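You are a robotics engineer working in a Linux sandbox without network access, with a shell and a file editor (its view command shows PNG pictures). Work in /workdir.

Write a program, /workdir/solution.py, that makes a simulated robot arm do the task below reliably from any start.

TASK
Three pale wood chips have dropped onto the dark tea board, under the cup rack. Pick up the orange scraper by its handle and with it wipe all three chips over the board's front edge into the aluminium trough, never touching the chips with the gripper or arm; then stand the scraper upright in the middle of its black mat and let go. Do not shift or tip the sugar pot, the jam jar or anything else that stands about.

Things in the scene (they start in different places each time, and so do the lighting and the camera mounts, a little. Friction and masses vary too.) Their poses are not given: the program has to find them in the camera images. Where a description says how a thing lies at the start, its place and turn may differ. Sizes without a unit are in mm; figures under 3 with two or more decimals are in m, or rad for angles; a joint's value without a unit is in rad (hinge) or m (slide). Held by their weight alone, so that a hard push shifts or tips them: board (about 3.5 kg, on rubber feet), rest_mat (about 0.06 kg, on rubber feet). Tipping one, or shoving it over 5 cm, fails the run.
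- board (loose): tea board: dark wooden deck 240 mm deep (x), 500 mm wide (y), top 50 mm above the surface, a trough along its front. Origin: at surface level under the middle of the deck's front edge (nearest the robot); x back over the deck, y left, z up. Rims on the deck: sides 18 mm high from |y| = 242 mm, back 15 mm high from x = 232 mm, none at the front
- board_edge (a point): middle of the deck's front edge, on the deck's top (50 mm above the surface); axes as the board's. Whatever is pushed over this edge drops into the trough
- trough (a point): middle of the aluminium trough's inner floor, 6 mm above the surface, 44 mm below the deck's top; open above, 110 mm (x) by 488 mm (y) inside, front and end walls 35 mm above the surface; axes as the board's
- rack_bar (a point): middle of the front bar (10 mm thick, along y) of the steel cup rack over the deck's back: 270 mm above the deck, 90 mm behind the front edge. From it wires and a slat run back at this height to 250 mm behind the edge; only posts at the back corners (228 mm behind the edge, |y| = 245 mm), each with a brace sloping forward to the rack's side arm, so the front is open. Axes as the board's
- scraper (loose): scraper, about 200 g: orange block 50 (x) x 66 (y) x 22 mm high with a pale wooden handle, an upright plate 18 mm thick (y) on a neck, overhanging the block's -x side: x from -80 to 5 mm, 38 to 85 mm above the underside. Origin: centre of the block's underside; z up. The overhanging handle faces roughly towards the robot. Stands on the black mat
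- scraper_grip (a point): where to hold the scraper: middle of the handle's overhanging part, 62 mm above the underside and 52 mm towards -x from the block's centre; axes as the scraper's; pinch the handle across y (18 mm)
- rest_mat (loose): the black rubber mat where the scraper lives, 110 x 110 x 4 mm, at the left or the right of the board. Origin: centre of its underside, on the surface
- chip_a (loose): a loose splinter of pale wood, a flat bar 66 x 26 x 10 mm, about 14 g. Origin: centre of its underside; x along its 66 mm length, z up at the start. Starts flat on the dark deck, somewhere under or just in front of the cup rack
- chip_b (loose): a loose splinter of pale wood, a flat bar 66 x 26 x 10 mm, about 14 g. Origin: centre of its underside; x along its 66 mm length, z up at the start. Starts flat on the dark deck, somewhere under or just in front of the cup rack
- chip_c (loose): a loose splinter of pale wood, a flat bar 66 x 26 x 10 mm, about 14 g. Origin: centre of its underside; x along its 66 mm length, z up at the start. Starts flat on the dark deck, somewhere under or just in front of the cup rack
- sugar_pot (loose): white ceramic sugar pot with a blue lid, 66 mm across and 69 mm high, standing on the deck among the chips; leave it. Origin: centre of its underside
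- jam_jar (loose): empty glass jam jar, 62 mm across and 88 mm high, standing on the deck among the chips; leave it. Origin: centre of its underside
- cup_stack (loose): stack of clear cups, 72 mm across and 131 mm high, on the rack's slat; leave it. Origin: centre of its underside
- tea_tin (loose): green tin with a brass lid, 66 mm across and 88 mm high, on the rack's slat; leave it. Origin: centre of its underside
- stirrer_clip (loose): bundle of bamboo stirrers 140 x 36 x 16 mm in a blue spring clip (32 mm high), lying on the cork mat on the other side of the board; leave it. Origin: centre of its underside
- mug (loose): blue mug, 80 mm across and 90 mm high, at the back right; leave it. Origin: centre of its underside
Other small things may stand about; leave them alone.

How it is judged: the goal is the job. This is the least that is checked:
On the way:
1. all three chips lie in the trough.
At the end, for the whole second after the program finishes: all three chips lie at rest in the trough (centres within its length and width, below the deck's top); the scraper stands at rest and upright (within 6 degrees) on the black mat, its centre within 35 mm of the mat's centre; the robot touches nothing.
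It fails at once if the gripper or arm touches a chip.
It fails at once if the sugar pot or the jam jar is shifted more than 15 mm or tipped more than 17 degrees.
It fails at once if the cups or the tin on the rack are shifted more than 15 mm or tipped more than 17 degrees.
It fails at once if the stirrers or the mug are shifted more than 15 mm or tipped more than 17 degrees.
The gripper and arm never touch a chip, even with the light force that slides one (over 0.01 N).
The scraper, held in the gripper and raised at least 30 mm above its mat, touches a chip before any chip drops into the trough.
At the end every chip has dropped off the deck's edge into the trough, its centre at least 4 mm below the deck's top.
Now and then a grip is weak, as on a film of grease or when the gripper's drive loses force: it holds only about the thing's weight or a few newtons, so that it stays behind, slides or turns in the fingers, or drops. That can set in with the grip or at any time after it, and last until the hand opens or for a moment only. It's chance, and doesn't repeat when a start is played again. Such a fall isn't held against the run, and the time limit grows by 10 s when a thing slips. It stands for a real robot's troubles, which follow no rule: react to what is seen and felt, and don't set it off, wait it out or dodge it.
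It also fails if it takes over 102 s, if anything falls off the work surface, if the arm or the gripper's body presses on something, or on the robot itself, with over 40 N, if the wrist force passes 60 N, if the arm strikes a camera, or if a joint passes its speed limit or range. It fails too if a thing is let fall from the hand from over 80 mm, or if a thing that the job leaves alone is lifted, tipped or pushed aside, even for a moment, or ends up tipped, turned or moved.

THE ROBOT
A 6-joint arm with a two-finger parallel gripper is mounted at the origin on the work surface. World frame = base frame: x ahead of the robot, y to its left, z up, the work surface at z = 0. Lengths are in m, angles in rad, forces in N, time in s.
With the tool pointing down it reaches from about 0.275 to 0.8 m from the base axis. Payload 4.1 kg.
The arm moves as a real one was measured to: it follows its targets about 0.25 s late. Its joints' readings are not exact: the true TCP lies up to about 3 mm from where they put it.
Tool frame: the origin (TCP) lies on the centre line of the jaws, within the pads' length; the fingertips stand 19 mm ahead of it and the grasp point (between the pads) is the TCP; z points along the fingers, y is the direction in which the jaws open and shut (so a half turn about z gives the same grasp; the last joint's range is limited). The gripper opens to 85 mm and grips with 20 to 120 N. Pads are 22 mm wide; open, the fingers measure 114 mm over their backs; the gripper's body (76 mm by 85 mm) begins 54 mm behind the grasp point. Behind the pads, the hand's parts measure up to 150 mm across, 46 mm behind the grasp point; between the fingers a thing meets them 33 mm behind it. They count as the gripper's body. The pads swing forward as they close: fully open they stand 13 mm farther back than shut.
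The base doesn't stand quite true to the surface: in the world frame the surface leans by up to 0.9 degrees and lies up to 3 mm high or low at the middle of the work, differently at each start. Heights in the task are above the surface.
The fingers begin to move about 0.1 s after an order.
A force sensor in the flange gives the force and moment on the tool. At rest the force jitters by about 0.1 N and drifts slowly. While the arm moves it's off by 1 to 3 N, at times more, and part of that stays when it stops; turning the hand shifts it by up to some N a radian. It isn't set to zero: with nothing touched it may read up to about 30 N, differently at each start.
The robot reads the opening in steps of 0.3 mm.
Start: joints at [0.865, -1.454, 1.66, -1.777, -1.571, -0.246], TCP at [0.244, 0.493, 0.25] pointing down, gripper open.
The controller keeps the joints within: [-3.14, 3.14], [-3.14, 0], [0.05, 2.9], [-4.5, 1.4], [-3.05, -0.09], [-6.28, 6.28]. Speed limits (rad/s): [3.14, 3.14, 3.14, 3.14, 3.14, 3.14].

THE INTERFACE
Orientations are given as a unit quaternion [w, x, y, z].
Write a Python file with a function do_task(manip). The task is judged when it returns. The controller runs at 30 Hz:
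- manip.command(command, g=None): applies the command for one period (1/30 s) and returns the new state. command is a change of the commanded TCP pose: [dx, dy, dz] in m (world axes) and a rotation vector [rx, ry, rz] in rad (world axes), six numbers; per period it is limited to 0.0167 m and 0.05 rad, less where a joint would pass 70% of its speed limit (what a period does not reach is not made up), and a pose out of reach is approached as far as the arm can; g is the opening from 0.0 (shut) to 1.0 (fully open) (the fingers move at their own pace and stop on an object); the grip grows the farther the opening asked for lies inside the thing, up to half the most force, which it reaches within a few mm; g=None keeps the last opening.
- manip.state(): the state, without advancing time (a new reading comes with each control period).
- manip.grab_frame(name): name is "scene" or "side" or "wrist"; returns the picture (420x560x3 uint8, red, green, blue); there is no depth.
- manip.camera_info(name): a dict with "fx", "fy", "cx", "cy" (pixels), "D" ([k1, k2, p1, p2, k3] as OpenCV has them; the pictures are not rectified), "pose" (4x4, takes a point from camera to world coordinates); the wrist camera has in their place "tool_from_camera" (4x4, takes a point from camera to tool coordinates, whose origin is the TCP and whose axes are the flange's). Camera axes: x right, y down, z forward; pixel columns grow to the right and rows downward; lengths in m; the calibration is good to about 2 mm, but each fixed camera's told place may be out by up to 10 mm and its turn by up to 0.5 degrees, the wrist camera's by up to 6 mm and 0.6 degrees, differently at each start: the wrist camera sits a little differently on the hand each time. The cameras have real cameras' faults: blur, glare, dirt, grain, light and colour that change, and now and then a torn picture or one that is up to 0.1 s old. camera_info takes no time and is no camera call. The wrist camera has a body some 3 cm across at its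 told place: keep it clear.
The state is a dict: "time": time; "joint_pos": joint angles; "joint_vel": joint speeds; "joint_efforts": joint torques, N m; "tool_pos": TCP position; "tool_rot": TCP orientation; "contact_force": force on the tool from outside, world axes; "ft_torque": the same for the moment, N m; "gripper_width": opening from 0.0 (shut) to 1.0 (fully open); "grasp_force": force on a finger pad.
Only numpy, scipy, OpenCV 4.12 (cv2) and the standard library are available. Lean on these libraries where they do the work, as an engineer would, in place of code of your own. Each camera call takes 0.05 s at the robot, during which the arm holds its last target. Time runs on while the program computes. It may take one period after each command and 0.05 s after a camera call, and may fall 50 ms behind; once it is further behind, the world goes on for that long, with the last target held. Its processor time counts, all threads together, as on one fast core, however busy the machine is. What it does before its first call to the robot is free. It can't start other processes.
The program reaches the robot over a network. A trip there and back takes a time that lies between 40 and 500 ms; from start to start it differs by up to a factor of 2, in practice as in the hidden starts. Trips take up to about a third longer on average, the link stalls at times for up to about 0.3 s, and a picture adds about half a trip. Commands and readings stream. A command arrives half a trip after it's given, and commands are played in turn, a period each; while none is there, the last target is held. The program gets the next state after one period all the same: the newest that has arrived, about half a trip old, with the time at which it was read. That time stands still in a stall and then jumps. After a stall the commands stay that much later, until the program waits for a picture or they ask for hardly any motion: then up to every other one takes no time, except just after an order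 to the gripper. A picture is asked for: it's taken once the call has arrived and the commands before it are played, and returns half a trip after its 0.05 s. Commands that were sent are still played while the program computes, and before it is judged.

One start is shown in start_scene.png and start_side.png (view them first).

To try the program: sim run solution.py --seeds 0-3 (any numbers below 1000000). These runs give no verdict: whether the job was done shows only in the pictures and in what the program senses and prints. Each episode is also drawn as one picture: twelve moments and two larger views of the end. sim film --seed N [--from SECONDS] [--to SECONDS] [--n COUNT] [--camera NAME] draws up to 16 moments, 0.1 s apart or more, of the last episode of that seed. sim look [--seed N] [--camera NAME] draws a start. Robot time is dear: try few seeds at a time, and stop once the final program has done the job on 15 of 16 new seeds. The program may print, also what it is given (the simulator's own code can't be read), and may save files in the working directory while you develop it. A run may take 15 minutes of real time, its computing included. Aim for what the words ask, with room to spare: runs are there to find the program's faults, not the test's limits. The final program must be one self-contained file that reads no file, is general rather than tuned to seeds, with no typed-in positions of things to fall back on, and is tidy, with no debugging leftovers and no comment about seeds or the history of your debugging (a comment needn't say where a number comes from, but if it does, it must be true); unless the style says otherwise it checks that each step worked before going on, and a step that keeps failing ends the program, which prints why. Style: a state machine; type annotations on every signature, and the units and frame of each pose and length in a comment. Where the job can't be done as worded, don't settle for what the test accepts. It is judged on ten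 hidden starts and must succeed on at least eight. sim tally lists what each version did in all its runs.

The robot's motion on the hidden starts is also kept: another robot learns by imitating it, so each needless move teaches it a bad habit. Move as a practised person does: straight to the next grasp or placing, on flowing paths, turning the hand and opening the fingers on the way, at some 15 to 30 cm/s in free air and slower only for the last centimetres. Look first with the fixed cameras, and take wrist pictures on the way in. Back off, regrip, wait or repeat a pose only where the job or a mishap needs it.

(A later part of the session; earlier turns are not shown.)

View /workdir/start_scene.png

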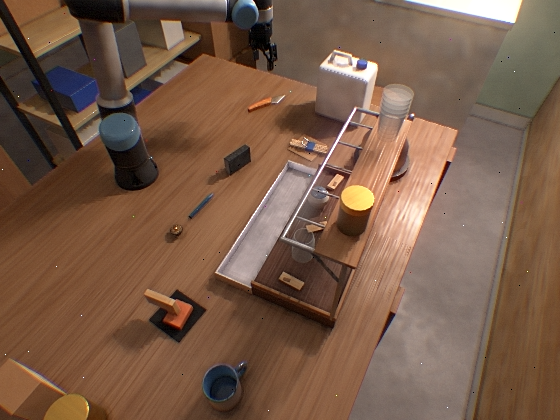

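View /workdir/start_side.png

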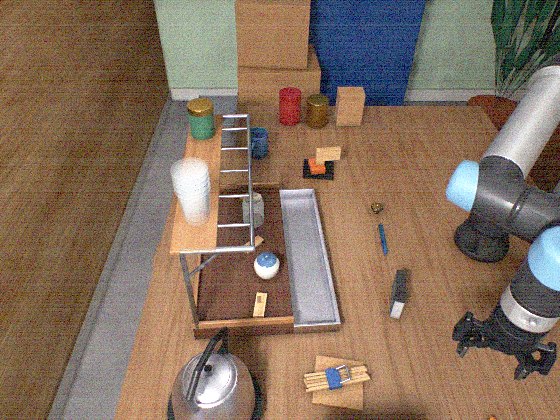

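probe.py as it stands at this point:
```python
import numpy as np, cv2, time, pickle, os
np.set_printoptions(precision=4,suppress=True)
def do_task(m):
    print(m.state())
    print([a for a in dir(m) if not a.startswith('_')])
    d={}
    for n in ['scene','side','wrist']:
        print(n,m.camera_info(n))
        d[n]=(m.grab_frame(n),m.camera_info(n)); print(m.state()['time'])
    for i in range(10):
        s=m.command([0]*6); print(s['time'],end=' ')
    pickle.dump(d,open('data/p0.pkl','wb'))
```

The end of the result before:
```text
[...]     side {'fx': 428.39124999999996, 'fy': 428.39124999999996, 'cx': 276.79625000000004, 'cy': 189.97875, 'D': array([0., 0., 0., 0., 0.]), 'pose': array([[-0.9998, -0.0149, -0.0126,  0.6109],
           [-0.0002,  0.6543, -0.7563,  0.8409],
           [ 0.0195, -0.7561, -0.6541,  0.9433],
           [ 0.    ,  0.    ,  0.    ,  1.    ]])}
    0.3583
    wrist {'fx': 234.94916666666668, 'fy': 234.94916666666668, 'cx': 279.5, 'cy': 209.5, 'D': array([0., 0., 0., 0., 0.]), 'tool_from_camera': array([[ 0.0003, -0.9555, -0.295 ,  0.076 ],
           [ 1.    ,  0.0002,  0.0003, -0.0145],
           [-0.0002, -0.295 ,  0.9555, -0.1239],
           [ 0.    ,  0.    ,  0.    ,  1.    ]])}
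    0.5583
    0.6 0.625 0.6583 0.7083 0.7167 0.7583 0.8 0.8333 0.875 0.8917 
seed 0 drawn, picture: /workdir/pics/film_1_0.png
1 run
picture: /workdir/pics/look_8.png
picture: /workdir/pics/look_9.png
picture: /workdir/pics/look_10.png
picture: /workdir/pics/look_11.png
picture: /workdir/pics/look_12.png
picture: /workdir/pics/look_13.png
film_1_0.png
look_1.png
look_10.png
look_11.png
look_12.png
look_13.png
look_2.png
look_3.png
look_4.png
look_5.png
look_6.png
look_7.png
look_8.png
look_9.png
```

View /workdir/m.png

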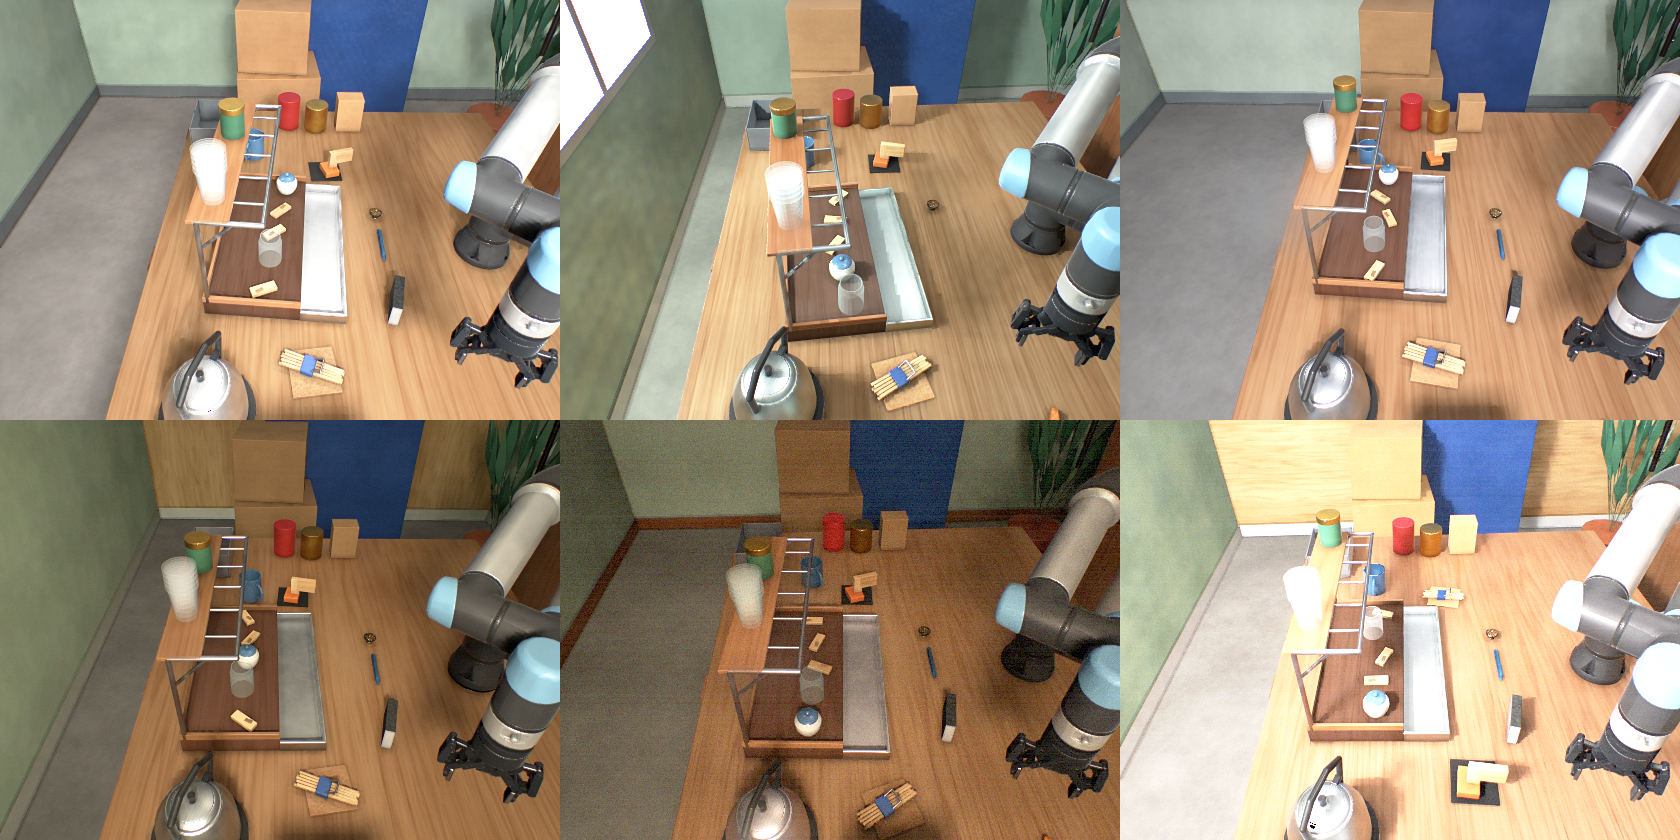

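```bash
cd /workdir; cat > probe.py <<'E'
import numpy as np, cv2, time, pickle, os, glob
from scipy.spatial.transform import Rotation as Ro
np.set_printoptions(precision=4,suppress=True)
def rot(q): return Ro.from_quat([*q[1:],q[0]])
def do_task(m):
    fr=[];log=[]
    def grab(n):
        im=m.grab_frame(n); fr.append(dict(name=n,img=im,info=m.camera_info(n),state=m.state()))
    s=m.state(); P=[s['tool_pos'].copy(),rot(s['tool_rot'])]
    def move(p,r,T):
        n=int(T*30); p0,r0=P; rv=(r*r0.inv()).as_rotvec(); u0=0
        for i in range(1,n+1):
            t=i/n;u=t*t*(3-2*t)
            log.append((p0+(p-p0)*u,m.command(np.r_[(p-p0)*(u-u0),rv*(u-u0)])));u0=u
        P[:]=p,r
        for i in range(14): log.append((p,m.command([0]*6)))
    for n in ['scene','side','wrist']: grab(n)
    R=Ro.from_euler('y',-40,degrees=True)*Ro.from_euler('x',np.pi)
    move(np.array([.47,.1,.17]),R,2.0); grab('wrist')
    move(np.array([.47,-.12,.17]),R,1.1); grab('wrist')
    import hashlib
    k=hashlib.md5(m.camera_info('scene')['pose'].tobytes()).hexdigest()[:6]
    print(k, m.camera_info('wrist')['tool_from_camera'][:3,3], m.camera_info('side')['pose'][:3,3], m.state()['tool_pos'])
    pickle.dump((fr,log),open(f'data/a_{k}.pkl','wb'))
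E
python3 - <<'E'
import pickle,numpy as np,cv2
d=pickle.load(open('/workdir/data/p0.pkl','rb'))
def bp(n,u,v,z):
    i=d[n][1];K=np.array([[i['fx'],0,i['cx']],[0,i['fy'],i['cy']],[0,0,1]])
    x=cv2.undistortPoints(np.array([[[u,v]]],float),K,i['D']).ravel();T=i['pose'];r=T[:3,:3]@[*x,1];return (T[:3,3]+r*(z-T[2,3])/r[2]).round(3)
for nm,a in dict(edgeL=(301,305,.05),edgeR=(304,185,.05),c1=(263,289,.06),c2=(273,232,.06),c3=(280,210,.06),pot=(287,178,.115),jar=(270,260,.05),mat=(325,171,0),eraser=(396,323,0),stir=(312,370,0),kettle=(210,405,0)).items(): print(nm,bp('side',*a))
print(bp('scene',350,130,0),bp('scene',322,118,0))
E
```

```text
edgeL [0.535 0.235 0.05 ]
edgeR [ 0.506 -0.219  0.05 ]
c1 [0.628 0.197 0.06 ]
c2 [0.605 0.002 0.06 ]
c3 [ 0.584 -0.089  0.06 ]
pot [ 0.564 -0.173  0.115]
jar [0.612 0.095 0.05 ]
mat [ 0.421 -0.357  0.   ]
eraser [0.295 0.25  0.   ]
stir [0.513 0.373 0.   ]
kettle [0.735 0.452 0.   ]
[0.531 0.642 0.   ] [0.395 0.657 0.   ]
```

```bash
cd /workdir; sim run probe.py --seeds 0-11 2>&1 | grep -v drawn; python3 - <<'E'
import pickle,numpy as np,cv2,glob,os
fs=sorted(glob.glob('/workdir/data/a_*.pkl'),key=os.path.getmtime);print(fs)
rows=[]
for f in fs:
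    fr,log=pickle.load(open(f,'rb'));rows.append(fr[3]['img'][...,::-1])
cv2.imwrite('/workdir/m.png',np.vstack([np.hstack(rows[i:i+3]) for i in range(0,12,3)]))
E
```

View /workdir/m.png

```text
seed 0: ran (6.37 s)
  peaks (forces smoothed over 0.04 s; joint_speed as a share of its limit): {'wrist_N': 0.87, 'joint_speed': 0.3}
  printed:
    58d040 [ 0.076  -0.0145 -0.1239] [0.6109 0.8409 0.9433] [ 0.47   -0.1195  0.17  ]
seed 1: ran (6.66 s)
  peaks (forces smoothed over 0.04 s; joint_speed as a share of its limit): {'wrist_N': 0.88, 'joint_speed': 0.3}
  printed:
    e0ece8 [ 0.076  -0.0145 -0.1239] [0.6221 0.8635 0.9472] [ 0.47   -0.1197  0.17  ]
seed 2: ran (6.42 s)
  peaks (forces smoothed over 0.04 s; joint_speed as a share of its limit): {'wrist_N': 0.87, 'joint_speed': 0.3}
  printed:
    412d1f [ 0.076  -0.0145 -0.1239] [0.6052 0.8589 0.9794] [ 0.47   -0.1195  0.17  ]
seed 3: ran (6.29 s)
  peaks (forces smoothed over 0.04 s; joint_speed as a share of its limit): {'wrist_N': 0.87, 'joint_speed': 0.3}
  printed:
    c644e5 [ 0.076  -0.0145 -0.1239] [0.5762 0.8724 0.9375] [ 0.47   -0.1195  0.17  ]
seed 4: ran (6.51 s)
  peaks (forces smoothed over 0.04 s; joint_speed as a share of its limit): {'wrist_N': 1.19, 'joint_speed': 0.3}
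  printed:
    23cfd8 [ 0.076  -0.0145 -0.1239] [0.6343 0.8367 0.9634] [ 0.4701 -0.1185  0.17  ]
seed 5: ran (6.51 s)
  peaks (forces smoothed over 0.04 s; joint_speed as a share of its limit): {'wrist_N': 0.85, 'joint_speed': 0.3}
  printed:
    b2f4ff [ 0.076  -0.0145 -0.1239] [0.5915 0.8466 0.9664] [ 0.47   -0.1192  0.17  ]
seed 6: ran (6.87 s)
  peaks (forces smoothed over 0.04 s; joint_speed as a share of its limit): {'wrist_N': 0.87, 'joint_speed': 0.3}
  printed:
    61fd26 [ 0.076  -0.0145 -0.1239] [0.6194 0.8506 0.9543] [ 0.47   -0.1196  0.17  ]
seed 7: ran (6.38 s)
  peaks (forces smoothed over 0.04 s; joint_speed as a share of its limit): {'wrist_N': 1.11, 'joint_speed': 0.3}
  printed:
    f3c7b8 [ 0.076  -0.0145 -0.1239] [0.5845 0.835  0.9682] [ 0.47   -0.1195  0.17  ]
seed 8: ran (6.48 s)
  peaks (forces smoothed over 0.04 s; joint_speed as a share of its limit): {'wrist_N': 1.19, 'joint_speed': 0.3}
  printed:
    5fa438 [ 0.076  -0.0145 -0.1239] [0.6293 0.8494 0.9734] [ 0.47   -0.1196  0.17  ]
seed 9: ran (6.37 s)
  peaks (forces smoothed over 0.04 s; joint_speed as a share of its limit): {'wrist_N': 0.83, 'joint_speed': 0.3}
  printed:
    e83e8c [ 0.076  -0.0145 -0.1239] [0.6326 0.8717 0.949 ] [ 0.47   -0.1196  0.17  ]
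seed 10: ran (6.53 s)
  peaks (forces smoothed over 0.04 s; joint_speed as a share of its limit): {'wrist_N': 0.86, 'joint_speed': 0.3}
  printed:
    30ffad [ 0.076  -0.0145 -0.1239] [0.6374 0.8655 0.9812] [ 0.47   -0.1199  0.17  ]
seed 11: ran (6.38 s)
  peaks (forces smoothed over 0.04 s; joint_speed as a share of its limit): {'wrist_N': 0.93, 'joint_speed': 0.3}
  printed:
    d98f8e [ 0.076  -0.0145 -0.1239] [0.6132 0.8511 0.9736] [ 0.4701 -0.118   0.17  ]
12 run
['/workdir/data/a_58d040.pkl', '/workdir/data/a_c644e5.pkl', '/workdir/data/a_412d1f.pkl', '/workdir/data/a_e0ece8.pkl', '/workdir/data/a_b2f4ff.pkl', '/workdir/data/a_23cfd8.pkl', '/workdir/data/a_61fd26.pkl', '/workdir/data/a_f3c7b8.pkl', '/workdir/data/a_5fa438.pkl', '/workdir/data/a_e83e8c.pkl', '/workdir/data/a_30ffad.pkl', '/workdir/data/a_d98f8e.pkl']
```

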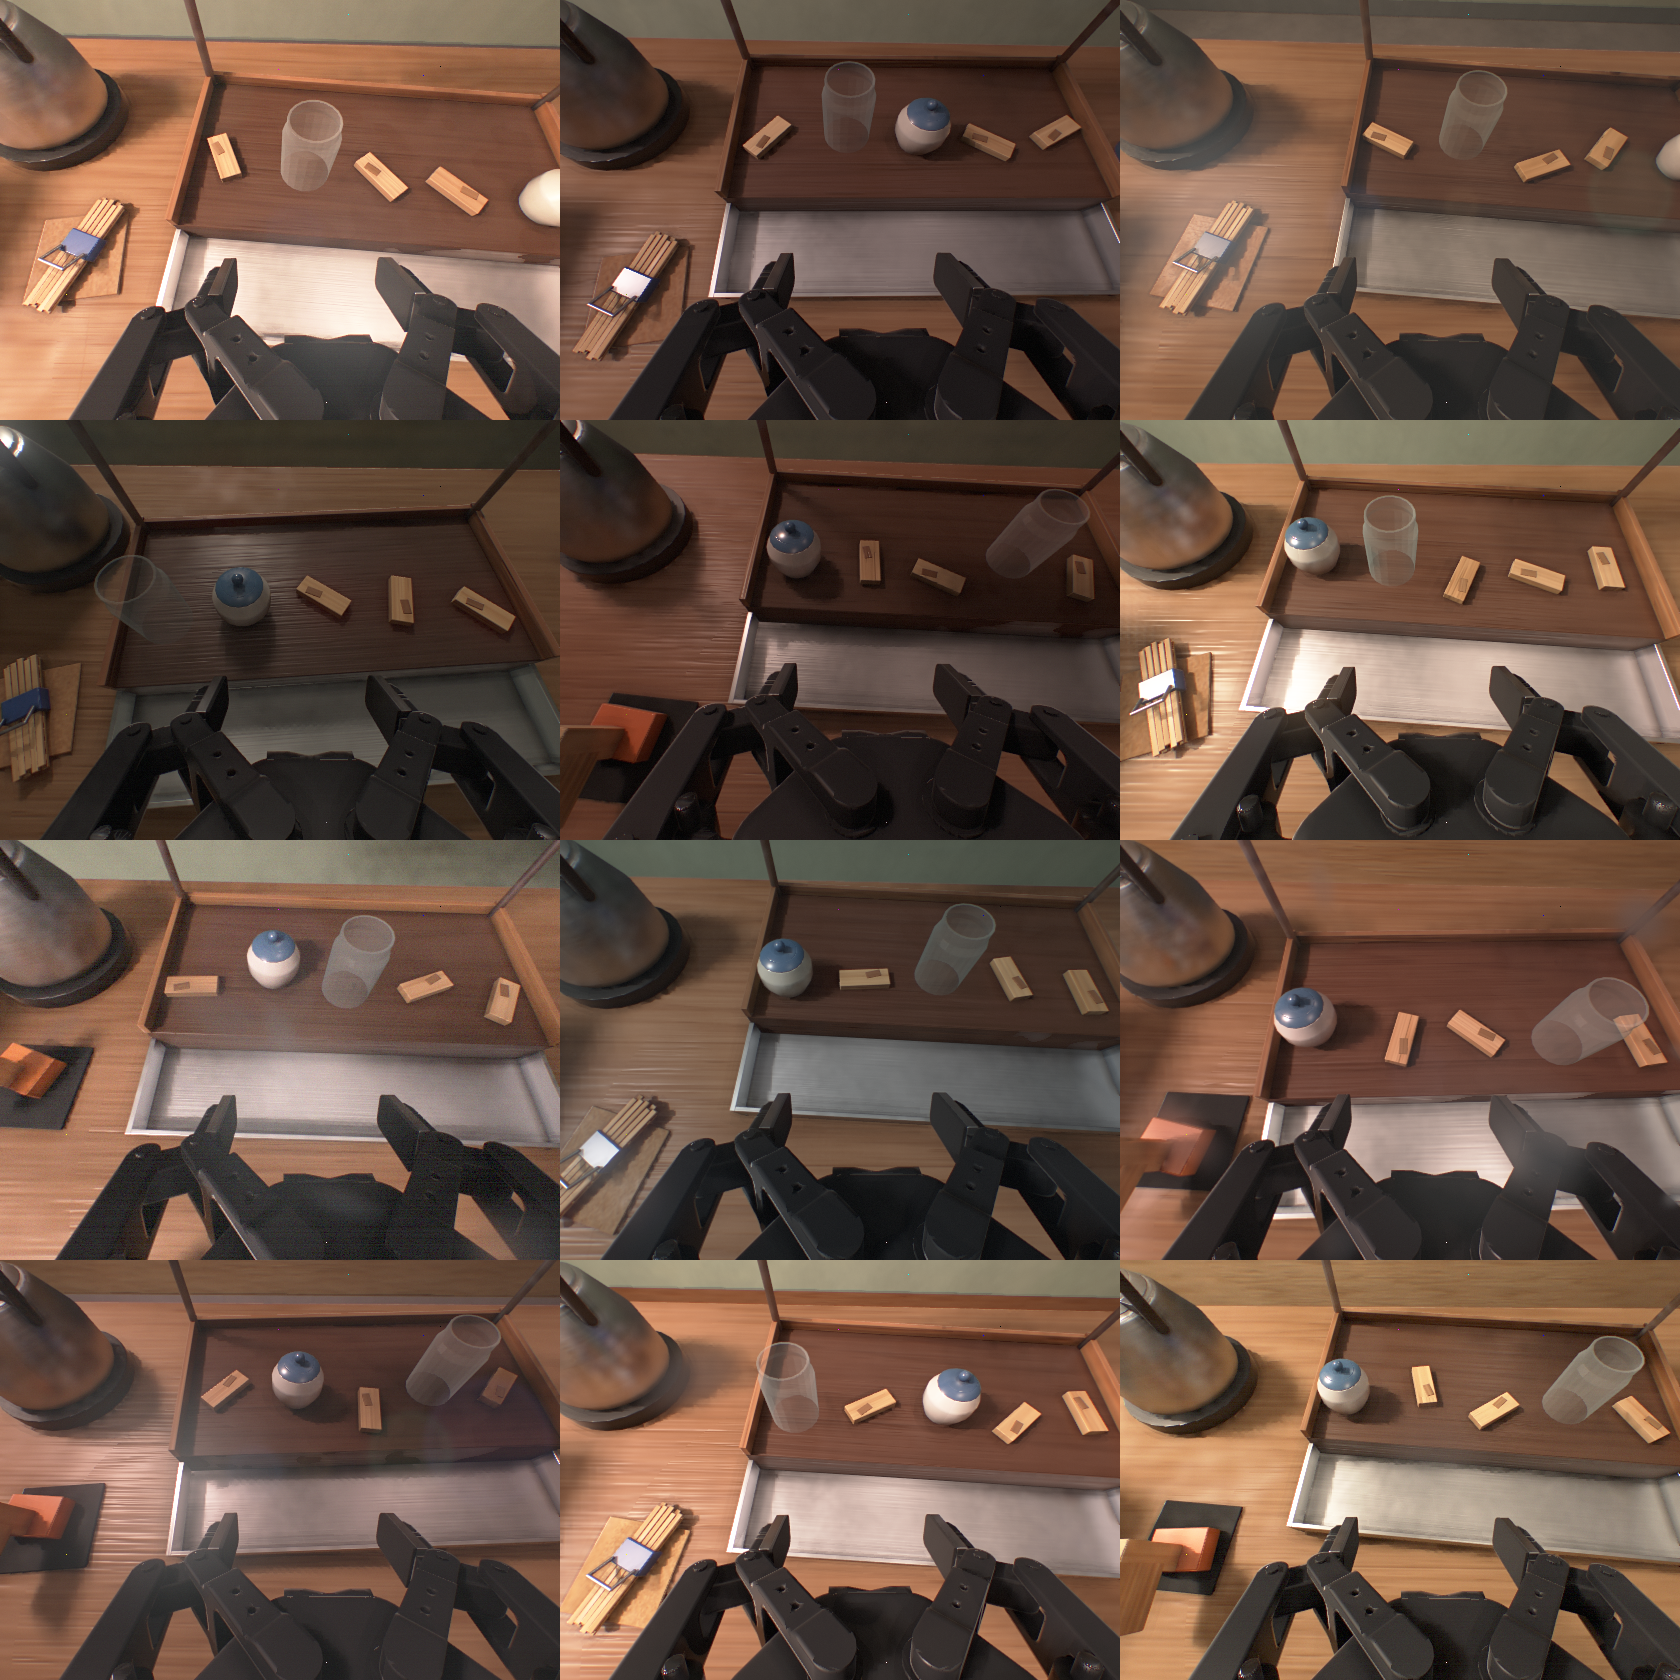

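```bash
cd /workdir/data; i=0; for k in 58d040 e0ece8 412d1f c644e5 23cfd8 b2f4ff 61fd26 f3c7b8 5fa438 e83e8c 30ffad d98f8e; do mv a_$k.pkl a$i.pkl; i=$((i+1)); done; cd ..; python3 - <<'E'
import pickle,numpy as np,cv2
np.set_printoptions(precision=4,suppress=True,linewidth=150)
fr,log=pickle.load(open('data/a4.pkl','rb'))
for p,s in log[74::2]: print(round(s['time'],3),p,s['tool_pos'],s['contact_force'].round(1),s['ft_torque'].round(2))
print([f['state']['time'] for f in fr])
print(fr[-1]['state'])
sc=[];sd=[]
for i in range(12):
    fr,log=pickle.load(open(f'data/a{i}.pkl','rb'))
    sc.append(fr[0]['img'][60:400,100:440,::-1]);sd.append(fr[1]['img'][80:420,130:470,::-1])
cv2.imwrite('m.png',cv2.resize(np.vstack([np.hstack(sc[i:i+4]) for i in range(0,12,4)]),None,fx=1.4,fy=1.4,interpolation=cv2.INTER_CUBIC))
cv2.imwrite('m2.png',cv2.resize(np.vstack([np.hstack(sd[i:i+4]) for i in range(0,12,4)]),None,fx=1.4,fy=1.4,interpolation=cv2.INTER_CUBIC))
fr,log=pickle.load(open(f'data/a11.pkl','rb'))
cv2.imwrite('m3.png',cv2.resize(np.hstack([fr[3]['img'],fr[4]['img']])[...,::-1],None,fx=1.8,fy=1.8,interpolation=cv2.INTER_CUBIC))
E
```

View /workdir/m.png

View /workdir/m2.png

View /workdir/m3.png

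```text
3.358 [0.47   0.0994 0.17  ] [0.4699 0.1003 0.17  ] [-9.4  3.8 -5. ] [ 0.15  1.38 -0.02]
3.433 [0.47   0.0949 0.17  ] [0.4699 0.1001 0.17  ] [-9.   3.3 -5.3] [ 0.14  1.38 -0.02]
3.5 [0.47   0.0864 0.17  ] [0.47   0.1001 0.17  ] [-9.   3.6 -5.2] [ 0.14  1.37 -0.02]
3.567 [0.47   0.0745 0.17  ] [0.47 0.1  0.17] [-8.9  3.9 -4.9] [ 0.16  1.37 -0.  ]
3.633 [0.47   0.0598 0.17  ] [0.47   0.0992 0.17  ] [-9.   4.5 -5.7] [0.2  1.38 0.03]
3.692 [0.47  0.043 0.17 ] [0.47   0.0972 0.17  ] [-10.4   4.   -5.5] [0.21 1.4  0.03]
3.758 [0.47   0.0245 0.17  ] [0.47   0.0927 0.17  ] [-10.1   5.4  -5.4] [0.24 1.41 0.05]
3.842 [0.47  0.005 0.17 ] [0.4702 0.0832 0.1699] [-10.4   4.6  -4.6] [0.22 1.4  0.04]
3.908 [ 0.47  -0.015  0.17 ] [0.4704 0.0725 0.1699] [-10.8   4.   -6.7] [0.23 1.4  0.04]
3.967 [ 0.47   -0.0348  0.17  ] [0.4706 0.0611 0.1698] [-9.9  2.8 -6.6] [0.2  1.39 0.03]
3.967 [ 0.47   -0.0539  0.17  ] [0.4706 0.0611 0.1698] [-9.9  2.8 -6.6] [0.2  1.39 0.03]
3.967 [ 0.47   -0.0716  0.17  ] [0.4706 0.0611 0.1698] [-9.9  2.8 -6.6] [0.2  1.39 0.03]
3.967 [ 0.47   -0.0875  0.17  ] [0.4706 0.0611 0.1698] [-9.9  2.8 -6.6] [0.2  1.39 0.03]
4.225 [ 0.47   -0.1008  0.17  ] [0.4711 0.0004 0.1695] [-8.8  2.2 -5.7] [ 0.02  1.38 -0.13]
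4.283 [ 0.47   -0.1111  0.17  ] [ 0.4709 -0.0083  0.1697] [-9.3  2.5 -7.5] [ 0.04  1.41 -0.11]
4.367 [ 0.47   -0.1177  0.17  ] [ 0.4706 -0.0178  0.1698] [-10.    4.9  -6.5] [0.23 1.39 0.04]
4.433 [ 0.47 -0.12  0.17] [ 0.4706 -0.0276  0.1698] [-9.2  3.2 -5.6] [0.22 1.39 0.04]
4.492 [ 0.47 -0.12  0.17] [ 0.4707 -0.0384  0.1697] [-9.9  4.4 -6.5] [0.19 1.39 0.02]
4.542 [ 0.47 -0.12  0.17] [ 0.4708 -0.0488  0.1696] [-9.6  4.9 -6.8] [ 0.18  1.39 -0.  ]
4.633 [ 0.47 -0.12  0.17] [ 0.471  -0.0684  0.1697] [-8.5  3.6 -5.4] [ 0.12  1.39 -0.04]
4.7 [ 0.47 -0.12  0.17] [ 0.471  -0.082   0.1697] [-9.6  3.  -5.1] [ 0.09  1.4  -0.07]
4.775 [ 0.47 -0.12  0.17] [ 0.4708 -0.0951  0.1698] [-9.1  2.5 -4.8] [ 0.07  1.38 -0.08]
4.833 [ 0.47 -0.12  0.17] [ 0.4707 -0.103   0.1698] [-9.1  3.4 -4.1] [ 0.07  1.39 -0.09]
4.908 [ 0.47 -0.12  0.17] [ 0.4704 -0.1101  0.1699] [-9.4  3.  -6. ] [ 0.08  1.38 -0.07]
[0.1667, 0.3667, 0.6167, 3.3333, 5.15]
{'time': 5.15, 'joint_pos': array([-0.7886, -1.7415,  2.4937, -2.857 , -1.0975, -0.6567]), 'joint_vel': array([-0.0315,  0.0062, -0.007 ,  0.0171,  0.0161, -0.0297]), 'joint_efforts': array([  0.7101, -10.2823, -17.8384,  -2.9771,   0.6355,   0.0898]), 'tool_pos': array([ 0.4701, -0.1185,  0.17  ]), 'tool_rot': array([ 0.    ,  0.9397, -0.0001,  0.3419]), 'contact_force': array([-10.1603,   4.433 ,  -5.816 ]), 'ft_torque': array([ 0.1458,  1.3985, -0.0266]), 'grasp_force': 0.0, 'gripper_width': 1.0004683840749415}
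```

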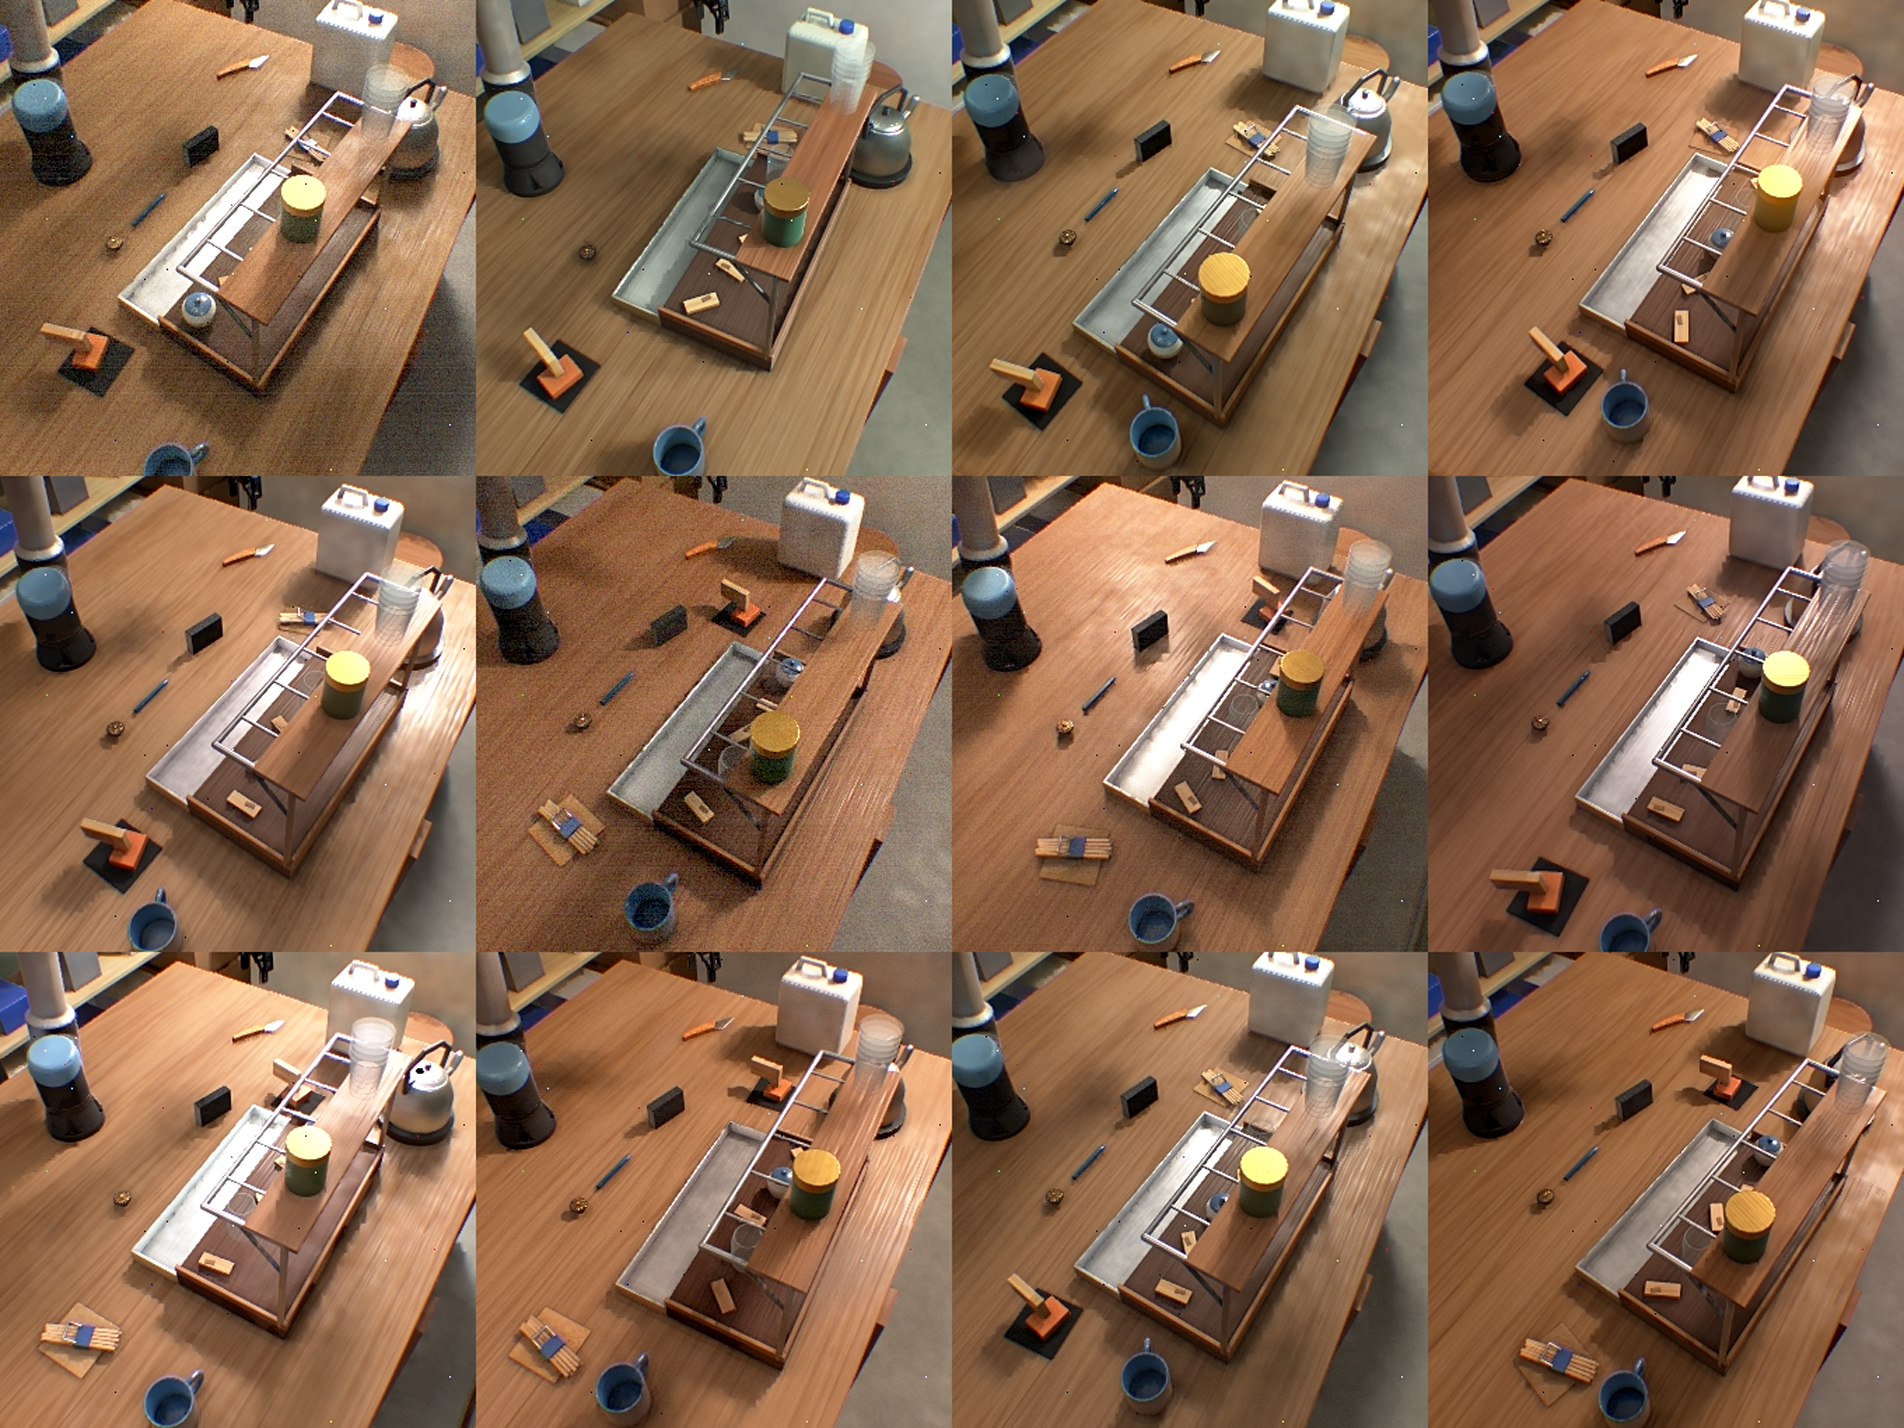

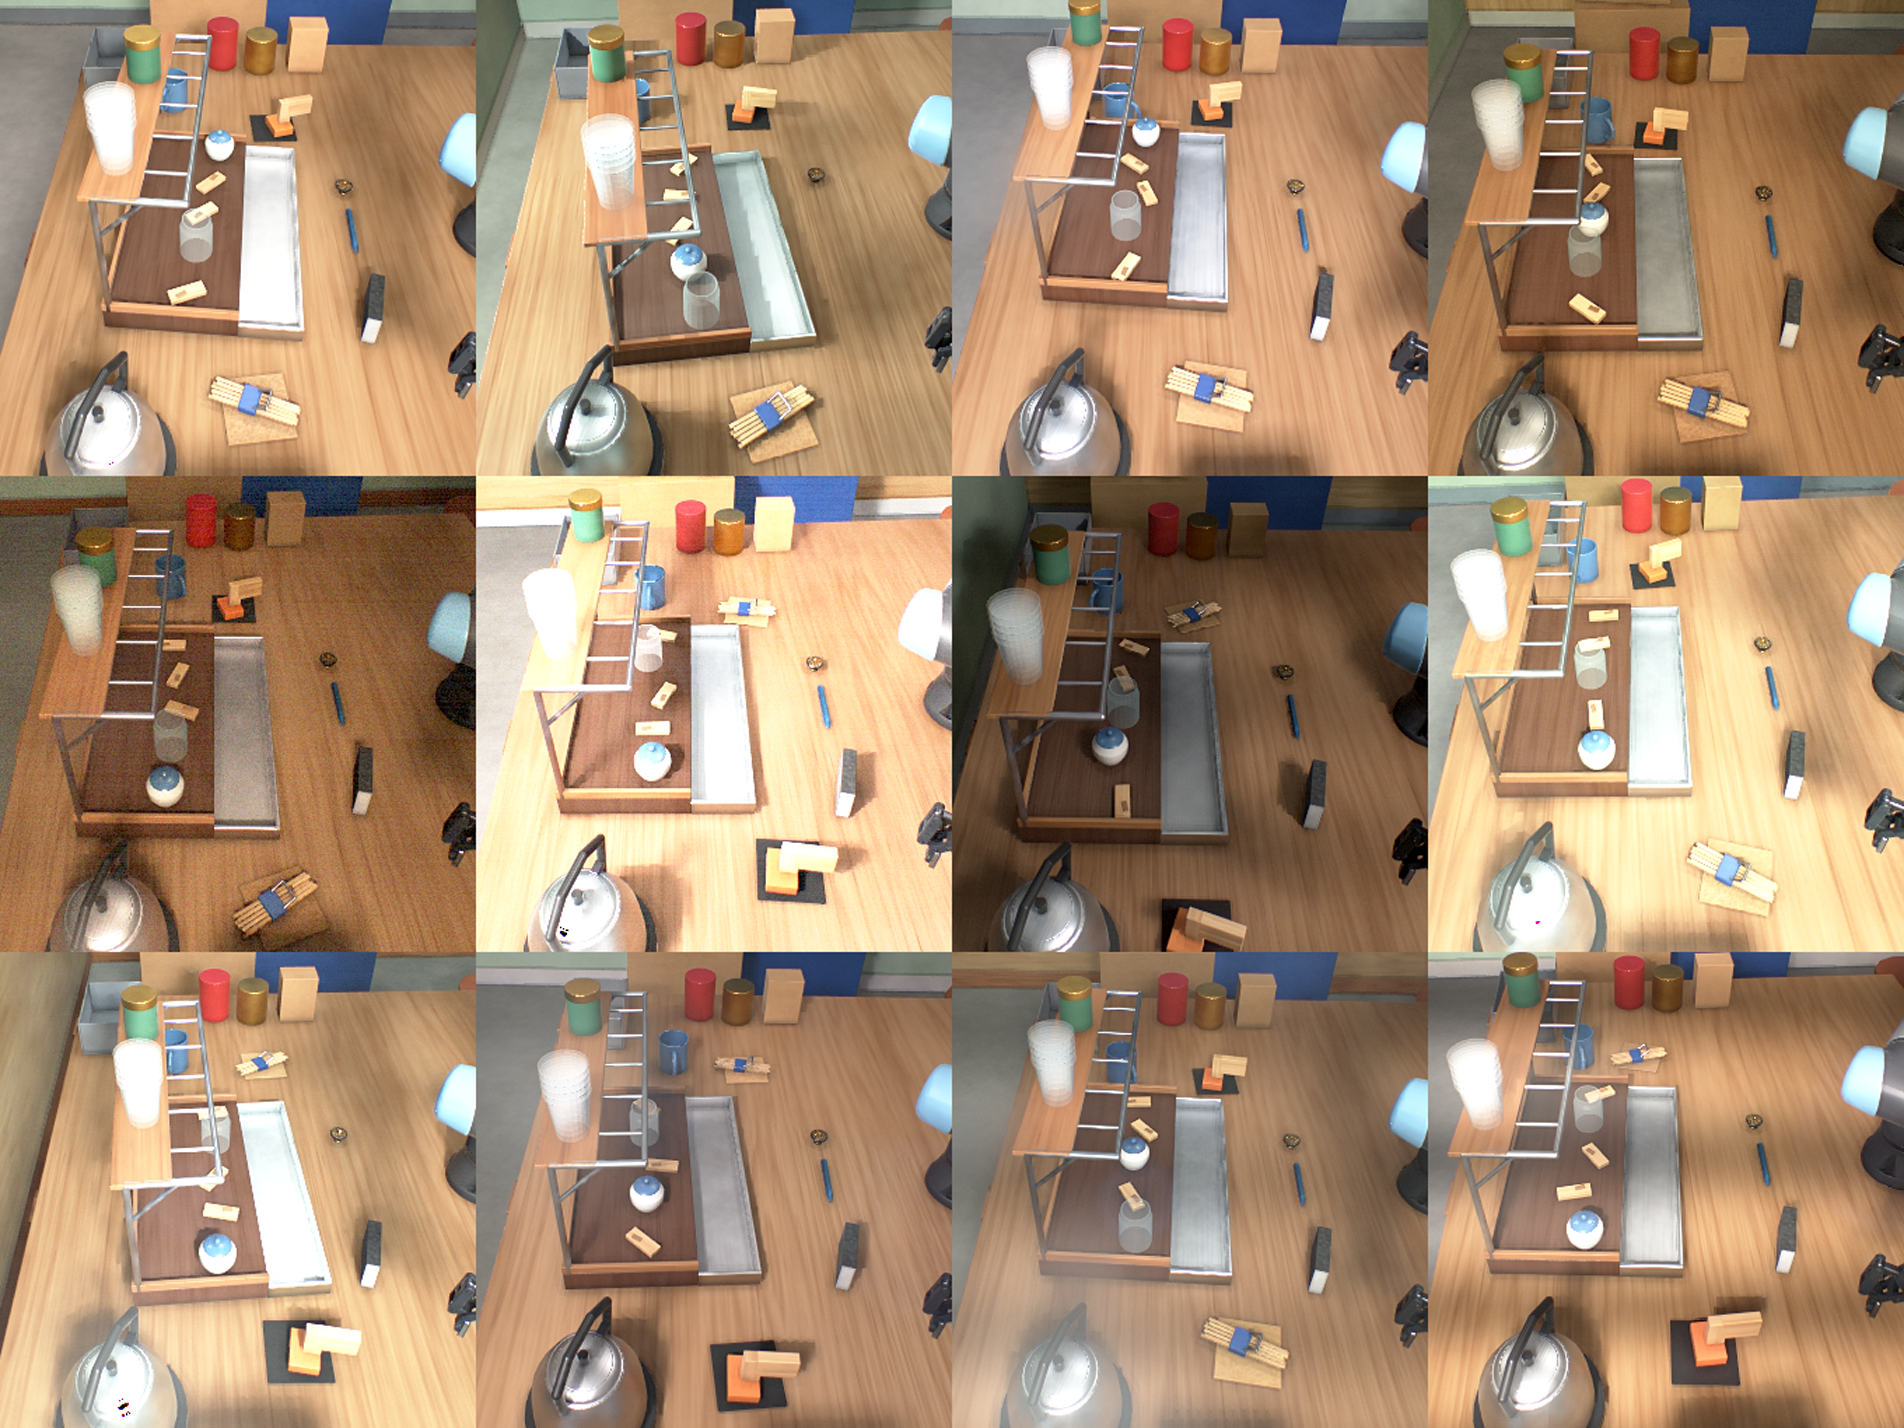

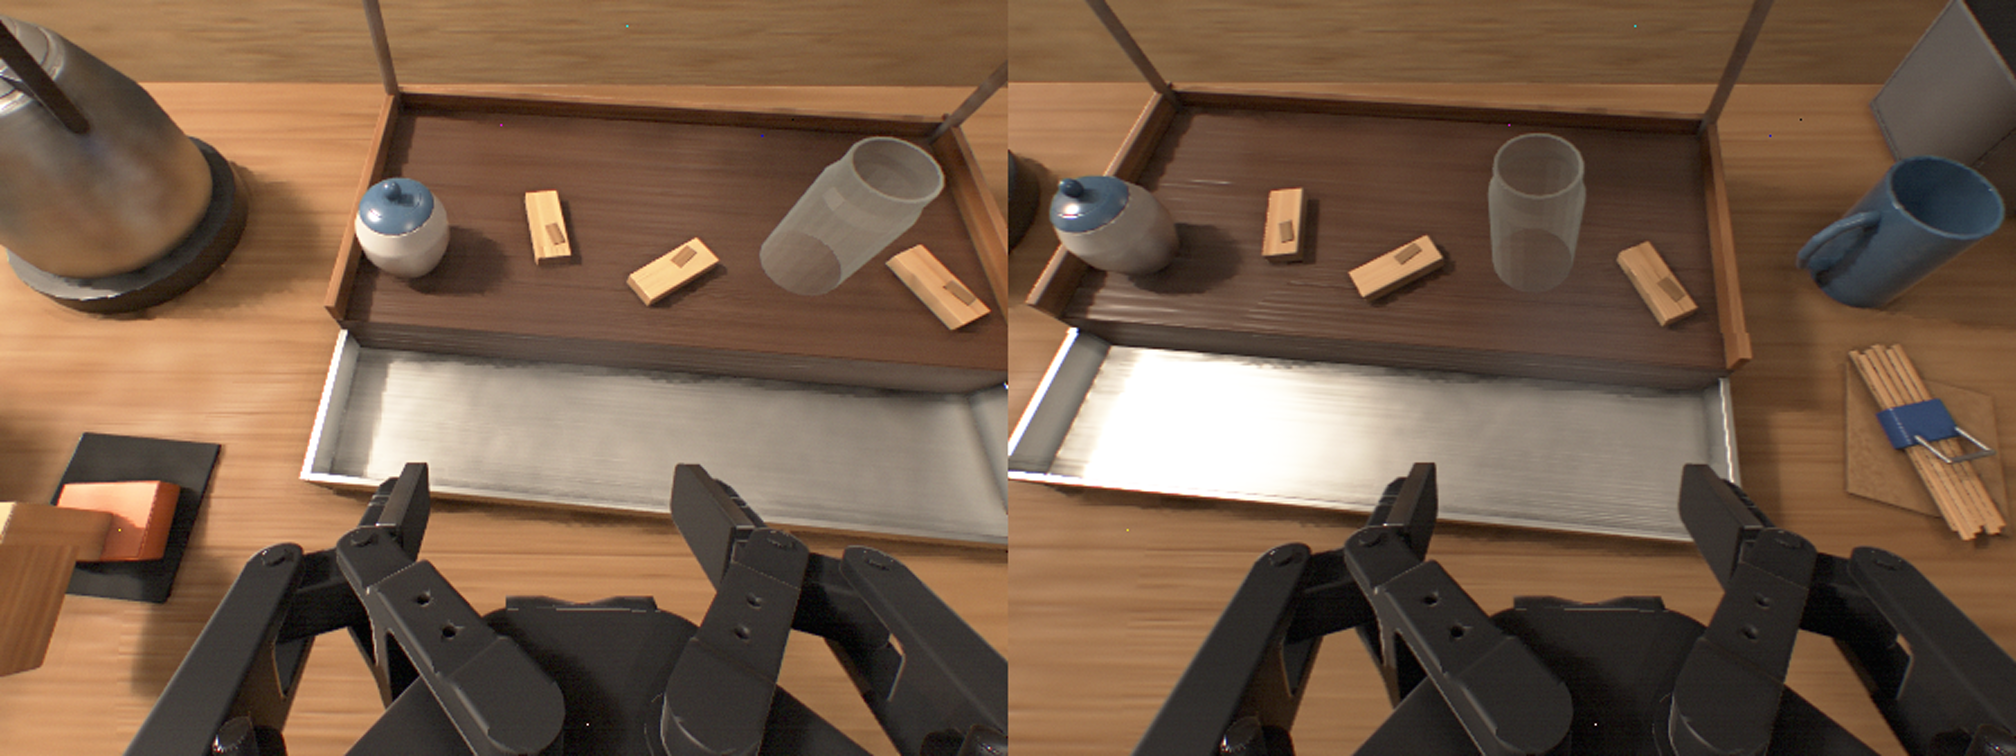

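```bash
cd /workdir; python3 - <<'E'
import pickle,numpy as np,cv2
def crop(s,k,x,y,w,h,f):
    fr,_=pickle.load(open(f'data/a{s}.pkl','rb'));return cv2.resize(fr[k]['img'][y:y+h,x:x+w,::-1],None,fx=f,fy=f,interpolation=cv2.INTER_CUBIC)
fr,_=pickle.load(open(f'data/a0.pkl','rb'));i=fr[2]['info'];T=np.linalg.inv(i['tool_from_camera'])
def pr(p):
    c=T[:3,:3]@(np.array(p)/1000)+T[:3,3];return c[:2]/c[2]*i['fx']+[i['cx'],i['cy']]
for p in [(11,42.5,6),(-11,42.5,6),(-11,42.5,-31),(11,50,6),(11,-42.5,6),(-11,-42.5,6),(-11,-42.5,-31),(11,-50,6)]:print(p,pr(p))
a=np.hstack([crop(0,2,170,240,120,100,6),crop(0,2,340,240,120,100,6)])
b=np.hstack([crop(4,3,150,60,180,150,4),crop(11,1,280,310,90,75,8)])
c=np.hstack([crop(3,0,150,275,120,100,6),crop(6,4,200,40,180,150,4)])
cv2.imwrite('m.png',np.vstack([a,b,c]))
E
```

View /workdir/m.png

```text
(11, 42.5, 6) [372.84236123 248.47734632]
(-11, 42.5, 6) [368.79005524 279.75414644]
(-11, 42.5, -31) [396.38107958 323.85359339]
(11, 50, 6) [385.13489043 248.47933116]
(11, -42.5, 6) [233.50445545 248.45484783]
(-11, -42.5, 6) [235.48775113 279.73707805]
(-11, -42.5, -31) [221.9056432  323.83947509]
(11, -50, 6) [221.2079421  248.45286235]
```

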